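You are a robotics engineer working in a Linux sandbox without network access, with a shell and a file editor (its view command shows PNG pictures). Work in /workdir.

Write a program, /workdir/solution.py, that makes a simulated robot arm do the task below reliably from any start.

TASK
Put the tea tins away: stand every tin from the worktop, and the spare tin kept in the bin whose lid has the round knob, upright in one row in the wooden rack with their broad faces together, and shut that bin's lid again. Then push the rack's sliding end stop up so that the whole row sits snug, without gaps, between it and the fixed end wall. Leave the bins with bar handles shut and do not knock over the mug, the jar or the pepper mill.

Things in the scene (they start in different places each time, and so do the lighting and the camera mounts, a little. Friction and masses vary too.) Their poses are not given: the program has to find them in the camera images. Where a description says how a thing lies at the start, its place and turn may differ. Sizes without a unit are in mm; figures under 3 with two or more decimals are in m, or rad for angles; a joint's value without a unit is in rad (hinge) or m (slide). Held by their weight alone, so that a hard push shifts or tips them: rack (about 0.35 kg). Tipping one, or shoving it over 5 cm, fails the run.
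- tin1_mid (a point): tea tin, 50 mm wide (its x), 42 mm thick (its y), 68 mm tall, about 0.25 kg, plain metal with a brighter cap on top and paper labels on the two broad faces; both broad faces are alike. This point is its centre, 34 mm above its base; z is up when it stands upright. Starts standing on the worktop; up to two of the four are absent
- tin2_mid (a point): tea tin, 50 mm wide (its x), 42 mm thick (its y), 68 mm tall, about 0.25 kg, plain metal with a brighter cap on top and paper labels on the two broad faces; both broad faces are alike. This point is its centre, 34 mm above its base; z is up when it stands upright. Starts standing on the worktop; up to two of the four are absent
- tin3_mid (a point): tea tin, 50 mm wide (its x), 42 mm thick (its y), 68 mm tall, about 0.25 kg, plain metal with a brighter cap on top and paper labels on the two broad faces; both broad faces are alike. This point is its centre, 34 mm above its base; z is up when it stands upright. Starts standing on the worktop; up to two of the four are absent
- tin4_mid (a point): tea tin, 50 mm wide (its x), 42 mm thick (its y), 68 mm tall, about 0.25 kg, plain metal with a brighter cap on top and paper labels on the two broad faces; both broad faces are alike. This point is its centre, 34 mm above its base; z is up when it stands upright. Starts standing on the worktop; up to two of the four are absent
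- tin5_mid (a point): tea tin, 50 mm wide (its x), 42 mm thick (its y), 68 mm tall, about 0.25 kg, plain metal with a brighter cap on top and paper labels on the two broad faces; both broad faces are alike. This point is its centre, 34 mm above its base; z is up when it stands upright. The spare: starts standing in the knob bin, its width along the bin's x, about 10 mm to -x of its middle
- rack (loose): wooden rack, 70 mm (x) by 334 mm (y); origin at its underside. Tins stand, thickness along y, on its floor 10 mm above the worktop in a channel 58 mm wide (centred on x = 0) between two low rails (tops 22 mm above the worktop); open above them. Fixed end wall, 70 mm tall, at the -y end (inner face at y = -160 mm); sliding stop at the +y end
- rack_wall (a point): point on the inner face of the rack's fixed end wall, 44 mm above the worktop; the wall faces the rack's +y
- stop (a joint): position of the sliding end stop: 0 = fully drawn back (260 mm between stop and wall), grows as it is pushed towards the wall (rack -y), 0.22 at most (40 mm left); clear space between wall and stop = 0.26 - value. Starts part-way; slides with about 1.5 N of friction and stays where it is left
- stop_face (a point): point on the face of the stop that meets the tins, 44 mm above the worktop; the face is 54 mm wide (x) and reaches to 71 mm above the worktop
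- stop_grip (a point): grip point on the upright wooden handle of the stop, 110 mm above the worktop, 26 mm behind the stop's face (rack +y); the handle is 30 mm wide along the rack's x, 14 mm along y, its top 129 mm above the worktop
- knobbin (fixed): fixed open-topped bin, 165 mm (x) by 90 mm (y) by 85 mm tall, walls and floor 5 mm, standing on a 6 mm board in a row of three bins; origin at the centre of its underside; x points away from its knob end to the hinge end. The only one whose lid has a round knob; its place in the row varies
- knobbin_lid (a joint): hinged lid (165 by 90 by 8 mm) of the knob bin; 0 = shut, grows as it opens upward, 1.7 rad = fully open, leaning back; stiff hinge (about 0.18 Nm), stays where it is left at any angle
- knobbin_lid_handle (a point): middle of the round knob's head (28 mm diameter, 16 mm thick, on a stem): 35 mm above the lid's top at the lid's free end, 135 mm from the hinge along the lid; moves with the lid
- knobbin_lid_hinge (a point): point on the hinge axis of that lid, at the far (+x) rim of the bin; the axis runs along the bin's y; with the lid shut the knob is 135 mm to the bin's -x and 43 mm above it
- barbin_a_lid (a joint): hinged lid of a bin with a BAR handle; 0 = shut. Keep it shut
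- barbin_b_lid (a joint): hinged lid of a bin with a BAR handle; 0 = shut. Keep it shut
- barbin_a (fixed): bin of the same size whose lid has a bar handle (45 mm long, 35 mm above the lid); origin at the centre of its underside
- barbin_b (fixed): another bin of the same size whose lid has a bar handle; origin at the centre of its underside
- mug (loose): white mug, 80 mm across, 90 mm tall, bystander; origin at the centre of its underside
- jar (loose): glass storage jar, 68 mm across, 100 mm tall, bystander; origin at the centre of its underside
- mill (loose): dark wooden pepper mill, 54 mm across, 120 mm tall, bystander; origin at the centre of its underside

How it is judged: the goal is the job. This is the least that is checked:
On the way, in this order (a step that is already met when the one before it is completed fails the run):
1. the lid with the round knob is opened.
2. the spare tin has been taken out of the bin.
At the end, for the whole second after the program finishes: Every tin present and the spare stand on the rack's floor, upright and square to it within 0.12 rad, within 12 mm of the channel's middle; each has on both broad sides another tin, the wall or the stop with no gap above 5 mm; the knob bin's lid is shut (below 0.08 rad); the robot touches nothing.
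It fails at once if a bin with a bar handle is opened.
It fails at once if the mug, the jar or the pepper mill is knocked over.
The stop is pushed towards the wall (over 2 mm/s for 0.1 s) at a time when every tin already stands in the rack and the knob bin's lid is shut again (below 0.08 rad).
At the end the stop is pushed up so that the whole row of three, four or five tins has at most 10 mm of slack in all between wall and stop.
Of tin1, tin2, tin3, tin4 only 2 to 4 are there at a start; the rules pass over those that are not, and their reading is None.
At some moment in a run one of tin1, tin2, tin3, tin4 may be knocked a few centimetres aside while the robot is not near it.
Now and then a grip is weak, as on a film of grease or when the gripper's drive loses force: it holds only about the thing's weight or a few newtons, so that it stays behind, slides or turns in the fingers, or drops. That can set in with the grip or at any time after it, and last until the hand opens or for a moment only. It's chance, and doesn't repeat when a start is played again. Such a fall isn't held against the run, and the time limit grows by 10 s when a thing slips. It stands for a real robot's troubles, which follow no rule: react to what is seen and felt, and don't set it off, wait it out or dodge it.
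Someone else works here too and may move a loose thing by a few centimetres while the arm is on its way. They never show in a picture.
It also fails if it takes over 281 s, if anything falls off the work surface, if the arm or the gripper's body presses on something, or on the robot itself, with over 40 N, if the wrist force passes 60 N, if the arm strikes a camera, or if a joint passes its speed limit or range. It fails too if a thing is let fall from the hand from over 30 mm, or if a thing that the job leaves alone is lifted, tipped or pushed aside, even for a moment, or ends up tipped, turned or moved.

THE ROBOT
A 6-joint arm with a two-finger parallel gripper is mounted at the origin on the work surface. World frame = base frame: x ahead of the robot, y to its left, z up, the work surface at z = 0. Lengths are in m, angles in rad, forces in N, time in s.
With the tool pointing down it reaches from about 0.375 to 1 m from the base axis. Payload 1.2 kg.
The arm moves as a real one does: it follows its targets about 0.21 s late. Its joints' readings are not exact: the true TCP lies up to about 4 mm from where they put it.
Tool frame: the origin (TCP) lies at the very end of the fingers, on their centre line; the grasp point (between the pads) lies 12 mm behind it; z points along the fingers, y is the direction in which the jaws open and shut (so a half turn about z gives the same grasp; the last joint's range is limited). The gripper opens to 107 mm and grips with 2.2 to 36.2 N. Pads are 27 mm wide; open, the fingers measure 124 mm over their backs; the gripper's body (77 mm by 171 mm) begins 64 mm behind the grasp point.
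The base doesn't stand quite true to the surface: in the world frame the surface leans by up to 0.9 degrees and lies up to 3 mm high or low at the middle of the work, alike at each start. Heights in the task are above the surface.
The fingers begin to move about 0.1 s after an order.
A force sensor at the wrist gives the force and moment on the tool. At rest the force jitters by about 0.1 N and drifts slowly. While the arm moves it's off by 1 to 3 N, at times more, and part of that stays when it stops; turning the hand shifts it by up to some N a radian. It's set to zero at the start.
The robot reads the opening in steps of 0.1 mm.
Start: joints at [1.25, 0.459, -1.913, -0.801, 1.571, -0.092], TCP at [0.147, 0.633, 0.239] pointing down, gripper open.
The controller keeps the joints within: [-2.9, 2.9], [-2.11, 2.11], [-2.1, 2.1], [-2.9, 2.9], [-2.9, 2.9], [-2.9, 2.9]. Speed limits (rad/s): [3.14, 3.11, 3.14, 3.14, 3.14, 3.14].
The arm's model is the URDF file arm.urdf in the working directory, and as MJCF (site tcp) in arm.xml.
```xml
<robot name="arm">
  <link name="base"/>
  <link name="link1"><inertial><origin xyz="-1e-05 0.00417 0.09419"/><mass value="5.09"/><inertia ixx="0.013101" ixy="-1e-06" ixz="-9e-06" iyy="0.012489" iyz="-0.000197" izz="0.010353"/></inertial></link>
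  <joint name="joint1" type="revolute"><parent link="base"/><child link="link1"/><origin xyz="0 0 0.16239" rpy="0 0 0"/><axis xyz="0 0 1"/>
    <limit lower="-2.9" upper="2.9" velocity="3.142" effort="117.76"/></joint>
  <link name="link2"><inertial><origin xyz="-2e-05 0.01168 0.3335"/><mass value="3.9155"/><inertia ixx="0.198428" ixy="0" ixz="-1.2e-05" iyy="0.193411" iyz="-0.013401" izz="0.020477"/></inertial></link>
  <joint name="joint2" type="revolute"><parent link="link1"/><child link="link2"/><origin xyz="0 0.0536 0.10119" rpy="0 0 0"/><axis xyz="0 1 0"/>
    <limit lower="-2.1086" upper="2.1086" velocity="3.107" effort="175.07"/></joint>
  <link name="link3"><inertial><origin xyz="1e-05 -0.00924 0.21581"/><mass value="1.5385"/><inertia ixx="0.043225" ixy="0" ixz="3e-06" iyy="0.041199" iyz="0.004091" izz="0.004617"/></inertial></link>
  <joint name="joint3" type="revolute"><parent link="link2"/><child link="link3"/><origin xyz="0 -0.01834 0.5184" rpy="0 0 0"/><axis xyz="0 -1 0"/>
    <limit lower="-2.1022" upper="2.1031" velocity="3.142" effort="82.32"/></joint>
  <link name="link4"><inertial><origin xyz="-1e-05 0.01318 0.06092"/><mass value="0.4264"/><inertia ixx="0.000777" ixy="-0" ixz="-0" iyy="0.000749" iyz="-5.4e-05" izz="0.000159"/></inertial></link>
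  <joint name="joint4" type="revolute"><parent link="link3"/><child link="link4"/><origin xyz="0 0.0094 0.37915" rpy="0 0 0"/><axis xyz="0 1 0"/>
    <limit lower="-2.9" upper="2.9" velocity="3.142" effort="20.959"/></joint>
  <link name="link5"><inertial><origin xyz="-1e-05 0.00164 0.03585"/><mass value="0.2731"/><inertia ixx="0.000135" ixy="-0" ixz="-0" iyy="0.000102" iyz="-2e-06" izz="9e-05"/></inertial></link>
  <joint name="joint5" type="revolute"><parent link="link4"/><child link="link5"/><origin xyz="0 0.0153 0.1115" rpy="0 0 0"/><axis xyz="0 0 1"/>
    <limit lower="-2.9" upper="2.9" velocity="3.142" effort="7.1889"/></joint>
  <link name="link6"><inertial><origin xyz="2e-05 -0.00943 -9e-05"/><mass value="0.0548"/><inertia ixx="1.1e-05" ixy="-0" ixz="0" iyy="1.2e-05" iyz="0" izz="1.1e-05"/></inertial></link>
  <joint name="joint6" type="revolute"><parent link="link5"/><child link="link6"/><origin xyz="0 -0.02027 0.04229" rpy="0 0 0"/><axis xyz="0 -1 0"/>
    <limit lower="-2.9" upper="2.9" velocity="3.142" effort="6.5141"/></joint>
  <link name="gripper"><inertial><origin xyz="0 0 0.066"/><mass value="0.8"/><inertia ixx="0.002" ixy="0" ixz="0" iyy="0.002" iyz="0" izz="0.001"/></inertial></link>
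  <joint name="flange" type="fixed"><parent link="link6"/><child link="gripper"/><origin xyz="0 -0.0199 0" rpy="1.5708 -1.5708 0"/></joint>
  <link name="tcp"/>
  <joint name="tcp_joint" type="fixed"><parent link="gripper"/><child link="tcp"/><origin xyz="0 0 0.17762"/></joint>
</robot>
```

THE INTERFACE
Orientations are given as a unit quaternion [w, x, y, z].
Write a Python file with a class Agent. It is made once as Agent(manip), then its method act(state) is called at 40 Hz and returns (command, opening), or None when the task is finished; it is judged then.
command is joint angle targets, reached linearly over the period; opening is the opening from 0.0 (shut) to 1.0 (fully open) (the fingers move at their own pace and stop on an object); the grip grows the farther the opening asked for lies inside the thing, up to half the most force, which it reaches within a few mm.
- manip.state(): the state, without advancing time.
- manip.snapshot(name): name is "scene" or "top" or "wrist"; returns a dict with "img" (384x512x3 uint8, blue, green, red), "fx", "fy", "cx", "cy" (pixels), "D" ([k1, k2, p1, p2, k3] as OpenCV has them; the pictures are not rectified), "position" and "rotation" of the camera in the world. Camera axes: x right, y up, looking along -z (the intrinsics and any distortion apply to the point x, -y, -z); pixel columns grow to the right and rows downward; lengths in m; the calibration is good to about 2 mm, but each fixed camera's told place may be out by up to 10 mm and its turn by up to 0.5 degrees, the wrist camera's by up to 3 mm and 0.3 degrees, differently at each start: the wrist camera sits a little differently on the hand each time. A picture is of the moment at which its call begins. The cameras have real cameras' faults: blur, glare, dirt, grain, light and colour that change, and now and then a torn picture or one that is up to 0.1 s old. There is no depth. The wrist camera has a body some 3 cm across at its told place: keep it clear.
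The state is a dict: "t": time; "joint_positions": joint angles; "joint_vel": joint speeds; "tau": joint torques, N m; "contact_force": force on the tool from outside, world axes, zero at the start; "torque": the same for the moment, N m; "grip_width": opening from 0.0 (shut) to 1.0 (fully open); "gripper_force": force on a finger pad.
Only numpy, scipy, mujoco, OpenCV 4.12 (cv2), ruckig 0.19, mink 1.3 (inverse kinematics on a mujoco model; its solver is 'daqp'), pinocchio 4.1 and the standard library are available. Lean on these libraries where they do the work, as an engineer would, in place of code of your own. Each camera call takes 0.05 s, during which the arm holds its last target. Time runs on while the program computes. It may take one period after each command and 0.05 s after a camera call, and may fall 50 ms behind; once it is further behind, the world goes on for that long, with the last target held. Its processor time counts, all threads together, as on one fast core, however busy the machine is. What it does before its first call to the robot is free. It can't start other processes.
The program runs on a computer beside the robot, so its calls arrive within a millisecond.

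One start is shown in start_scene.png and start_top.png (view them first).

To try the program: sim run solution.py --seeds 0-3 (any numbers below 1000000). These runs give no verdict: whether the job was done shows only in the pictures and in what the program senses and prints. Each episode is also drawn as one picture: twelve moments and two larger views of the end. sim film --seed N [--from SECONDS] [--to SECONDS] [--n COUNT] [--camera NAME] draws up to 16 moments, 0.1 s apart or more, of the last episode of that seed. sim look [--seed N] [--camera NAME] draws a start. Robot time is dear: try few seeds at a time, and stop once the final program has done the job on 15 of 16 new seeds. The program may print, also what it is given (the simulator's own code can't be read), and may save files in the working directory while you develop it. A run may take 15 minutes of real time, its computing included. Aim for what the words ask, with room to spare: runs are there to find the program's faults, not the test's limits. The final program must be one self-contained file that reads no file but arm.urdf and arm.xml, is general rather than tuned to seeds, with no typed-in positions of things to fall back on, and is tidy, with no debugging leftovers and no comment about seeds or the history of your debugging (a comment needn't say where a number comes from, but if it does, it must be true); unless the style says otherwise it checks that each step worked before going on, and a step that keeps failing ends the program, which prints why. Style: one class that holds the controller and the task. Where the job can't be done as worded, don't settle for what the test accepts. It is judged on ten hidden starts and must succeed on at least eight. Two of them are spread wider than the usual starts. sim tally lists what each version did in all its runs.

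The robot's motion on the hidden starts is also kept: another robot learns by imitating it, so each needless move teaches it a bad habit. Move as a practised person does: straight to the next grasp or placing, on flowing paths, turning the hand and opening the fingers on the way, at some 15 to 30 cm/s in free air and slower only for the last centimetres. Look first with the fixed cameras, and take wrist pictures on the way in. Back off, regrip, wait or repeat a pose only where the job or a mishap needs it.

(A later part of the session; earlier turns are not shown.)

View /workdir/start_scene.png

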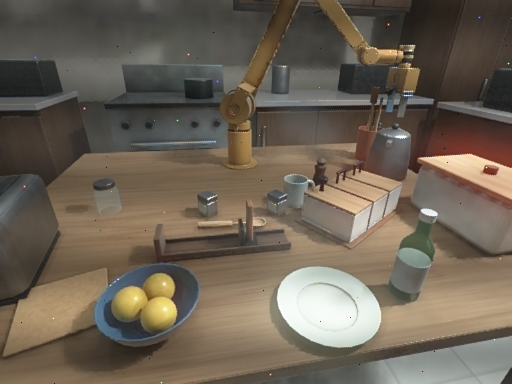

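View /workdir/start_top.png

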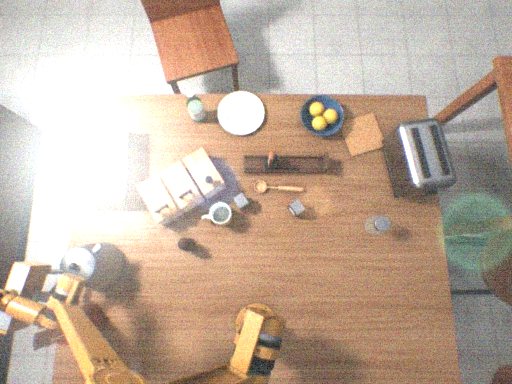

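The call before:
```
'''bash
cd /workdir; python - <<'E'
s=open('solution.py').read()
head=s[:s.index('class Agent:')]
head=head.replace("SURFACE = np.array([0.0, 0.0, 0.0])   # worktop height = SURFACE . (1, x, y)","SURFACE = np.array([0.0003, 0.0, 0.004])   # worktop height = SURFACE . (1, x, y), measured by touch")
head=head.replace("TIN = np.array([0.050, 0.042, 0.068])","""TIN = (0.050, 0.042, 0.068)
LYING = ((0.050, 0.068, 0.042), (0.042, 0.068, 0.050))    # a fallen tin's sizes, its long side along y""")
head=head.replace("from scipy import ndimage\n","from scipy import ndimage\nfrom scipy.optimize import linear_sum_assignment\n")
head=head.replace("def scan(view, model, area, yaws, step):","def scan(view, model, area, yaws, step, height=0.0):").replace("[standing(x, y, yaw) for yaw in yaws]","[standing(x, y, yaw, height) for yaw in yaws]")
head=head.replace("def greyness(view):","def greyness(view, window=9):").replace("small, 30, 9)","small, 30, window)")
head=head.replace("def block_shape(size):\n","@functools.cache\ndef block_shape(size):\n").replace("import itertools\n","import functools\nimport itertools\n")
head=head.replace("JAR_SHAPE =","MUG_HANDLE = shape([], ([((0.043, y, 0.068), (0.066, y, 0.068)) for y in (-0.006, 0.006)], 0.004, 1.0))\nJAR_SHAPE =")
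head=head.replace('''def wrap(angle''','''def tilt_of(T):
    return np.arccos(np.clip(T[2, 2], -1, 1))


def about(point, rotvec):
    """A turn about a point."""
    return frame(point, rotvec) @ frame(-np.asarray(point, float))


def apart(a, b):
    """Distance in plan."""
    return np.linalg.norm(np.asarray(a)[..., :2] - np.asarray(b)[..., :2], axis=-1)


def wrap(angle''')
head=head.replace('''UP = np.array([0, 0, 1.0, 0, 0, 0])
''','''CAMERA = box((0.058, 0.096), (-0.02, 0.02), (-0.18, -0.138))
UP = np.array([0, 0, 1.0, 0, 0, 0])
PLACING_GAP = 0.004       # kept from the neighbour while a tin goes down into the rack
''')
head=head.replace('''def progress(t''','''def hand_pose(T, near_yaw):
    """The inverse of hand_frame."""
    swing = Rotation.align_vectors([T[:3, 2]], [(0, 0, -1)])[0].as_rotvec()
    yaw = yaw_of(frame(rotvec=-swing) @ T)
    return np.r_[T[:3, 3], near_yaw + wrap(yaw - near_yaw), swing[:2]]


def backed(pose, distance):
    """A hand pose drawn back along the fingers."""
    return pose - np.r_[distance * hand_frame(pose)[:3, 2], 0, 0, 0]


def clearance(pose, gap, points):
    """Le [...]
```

```text
seed 1: ran (35.83 s, 0.2 s of it while the program computed)
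  peaks (forces smoothed over 0.04 s; joint_speed as a share of its limit): {'wrist_N': 33.56, 'joint_speed': 0.45}
  printed:
    Giving up: a tin cannot be lowered into the rack.
seed 1 drawn, picture: /workdir/pics/film_60_1.png
    4.85 home_in 2.35s True 
    8.78 swing_lid 6.28s None 1.704368204825446
    11.00 home_in 2.22s True 
    12.30 pick 3.53s True ({'crosswise': False, 'lean': 0.0, 'depth': 0.022, 'margin': 0.008, 'slide': 0}, (0.05, 0.042, 0.068))
    17.45 home_in 5.15s True 
    19.12 press 1.68s True 
    19.12 lower_into_rack 1.68s True ('base', ([   1.8, -139.2,    7.9]), 'held', ([-3.7,  4. , 52.9]), ([ 0.071, -0.089]))
    19.38 place 7.07s True (([   1.9, -135.1]), 'stop', (28.0))
    23.50 home_in 4.12s True 
    26.57 swing_lid 7.20s None 0.0
    28.23 home_in 1.65s True 
    29.45 pick 2.88s True ({'crosswise': False, 'lean': 0.0, 'depth': 0.022, 'margin': 0.008, 'slide': 0}, (0.05, 0.042, 0.068))
    31.12 home_in 1.68s True 
    31.73 press 0.60s True 
    31.80 lower_into_rack 0.68s False ('base', ([  0. , -86.3,  73.5]), 'held', ([-5.8, -0.7, 48.7]), ([ 0.069, -0.004]))
    32.00 home_in 0.20s True 
    32.62 press 0.62s True 
    32.70 lower_into_rack 0.70s False ('base', ([  0. , -88.6,  73.4]), 'held', ([-6.6, -0.4, 46.1]), ([0.101, 0.012]))
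    32.90 home_in 0.20s True 
    33.52 press 0.62s True 
    33.60 lower_into_rack 0.70s False ('base', ([ -0.8, -89.1,  71.9]), 'held', ([-7.7, -0.8, 44.8]), ([ 0.113, -0.003]))
    33.80 home_in 0.20s True 
    34.45 press 0.65s True 
    34.52 lower_into_rack 0.73s False ('base', ([  0.2, -88.9,  70.8]), 'held', ([-8.4, -0.8, 42.9]), ([0.131, 0.001]))
    cpu [0.033, 0.035, 0.042, 0.083]
```

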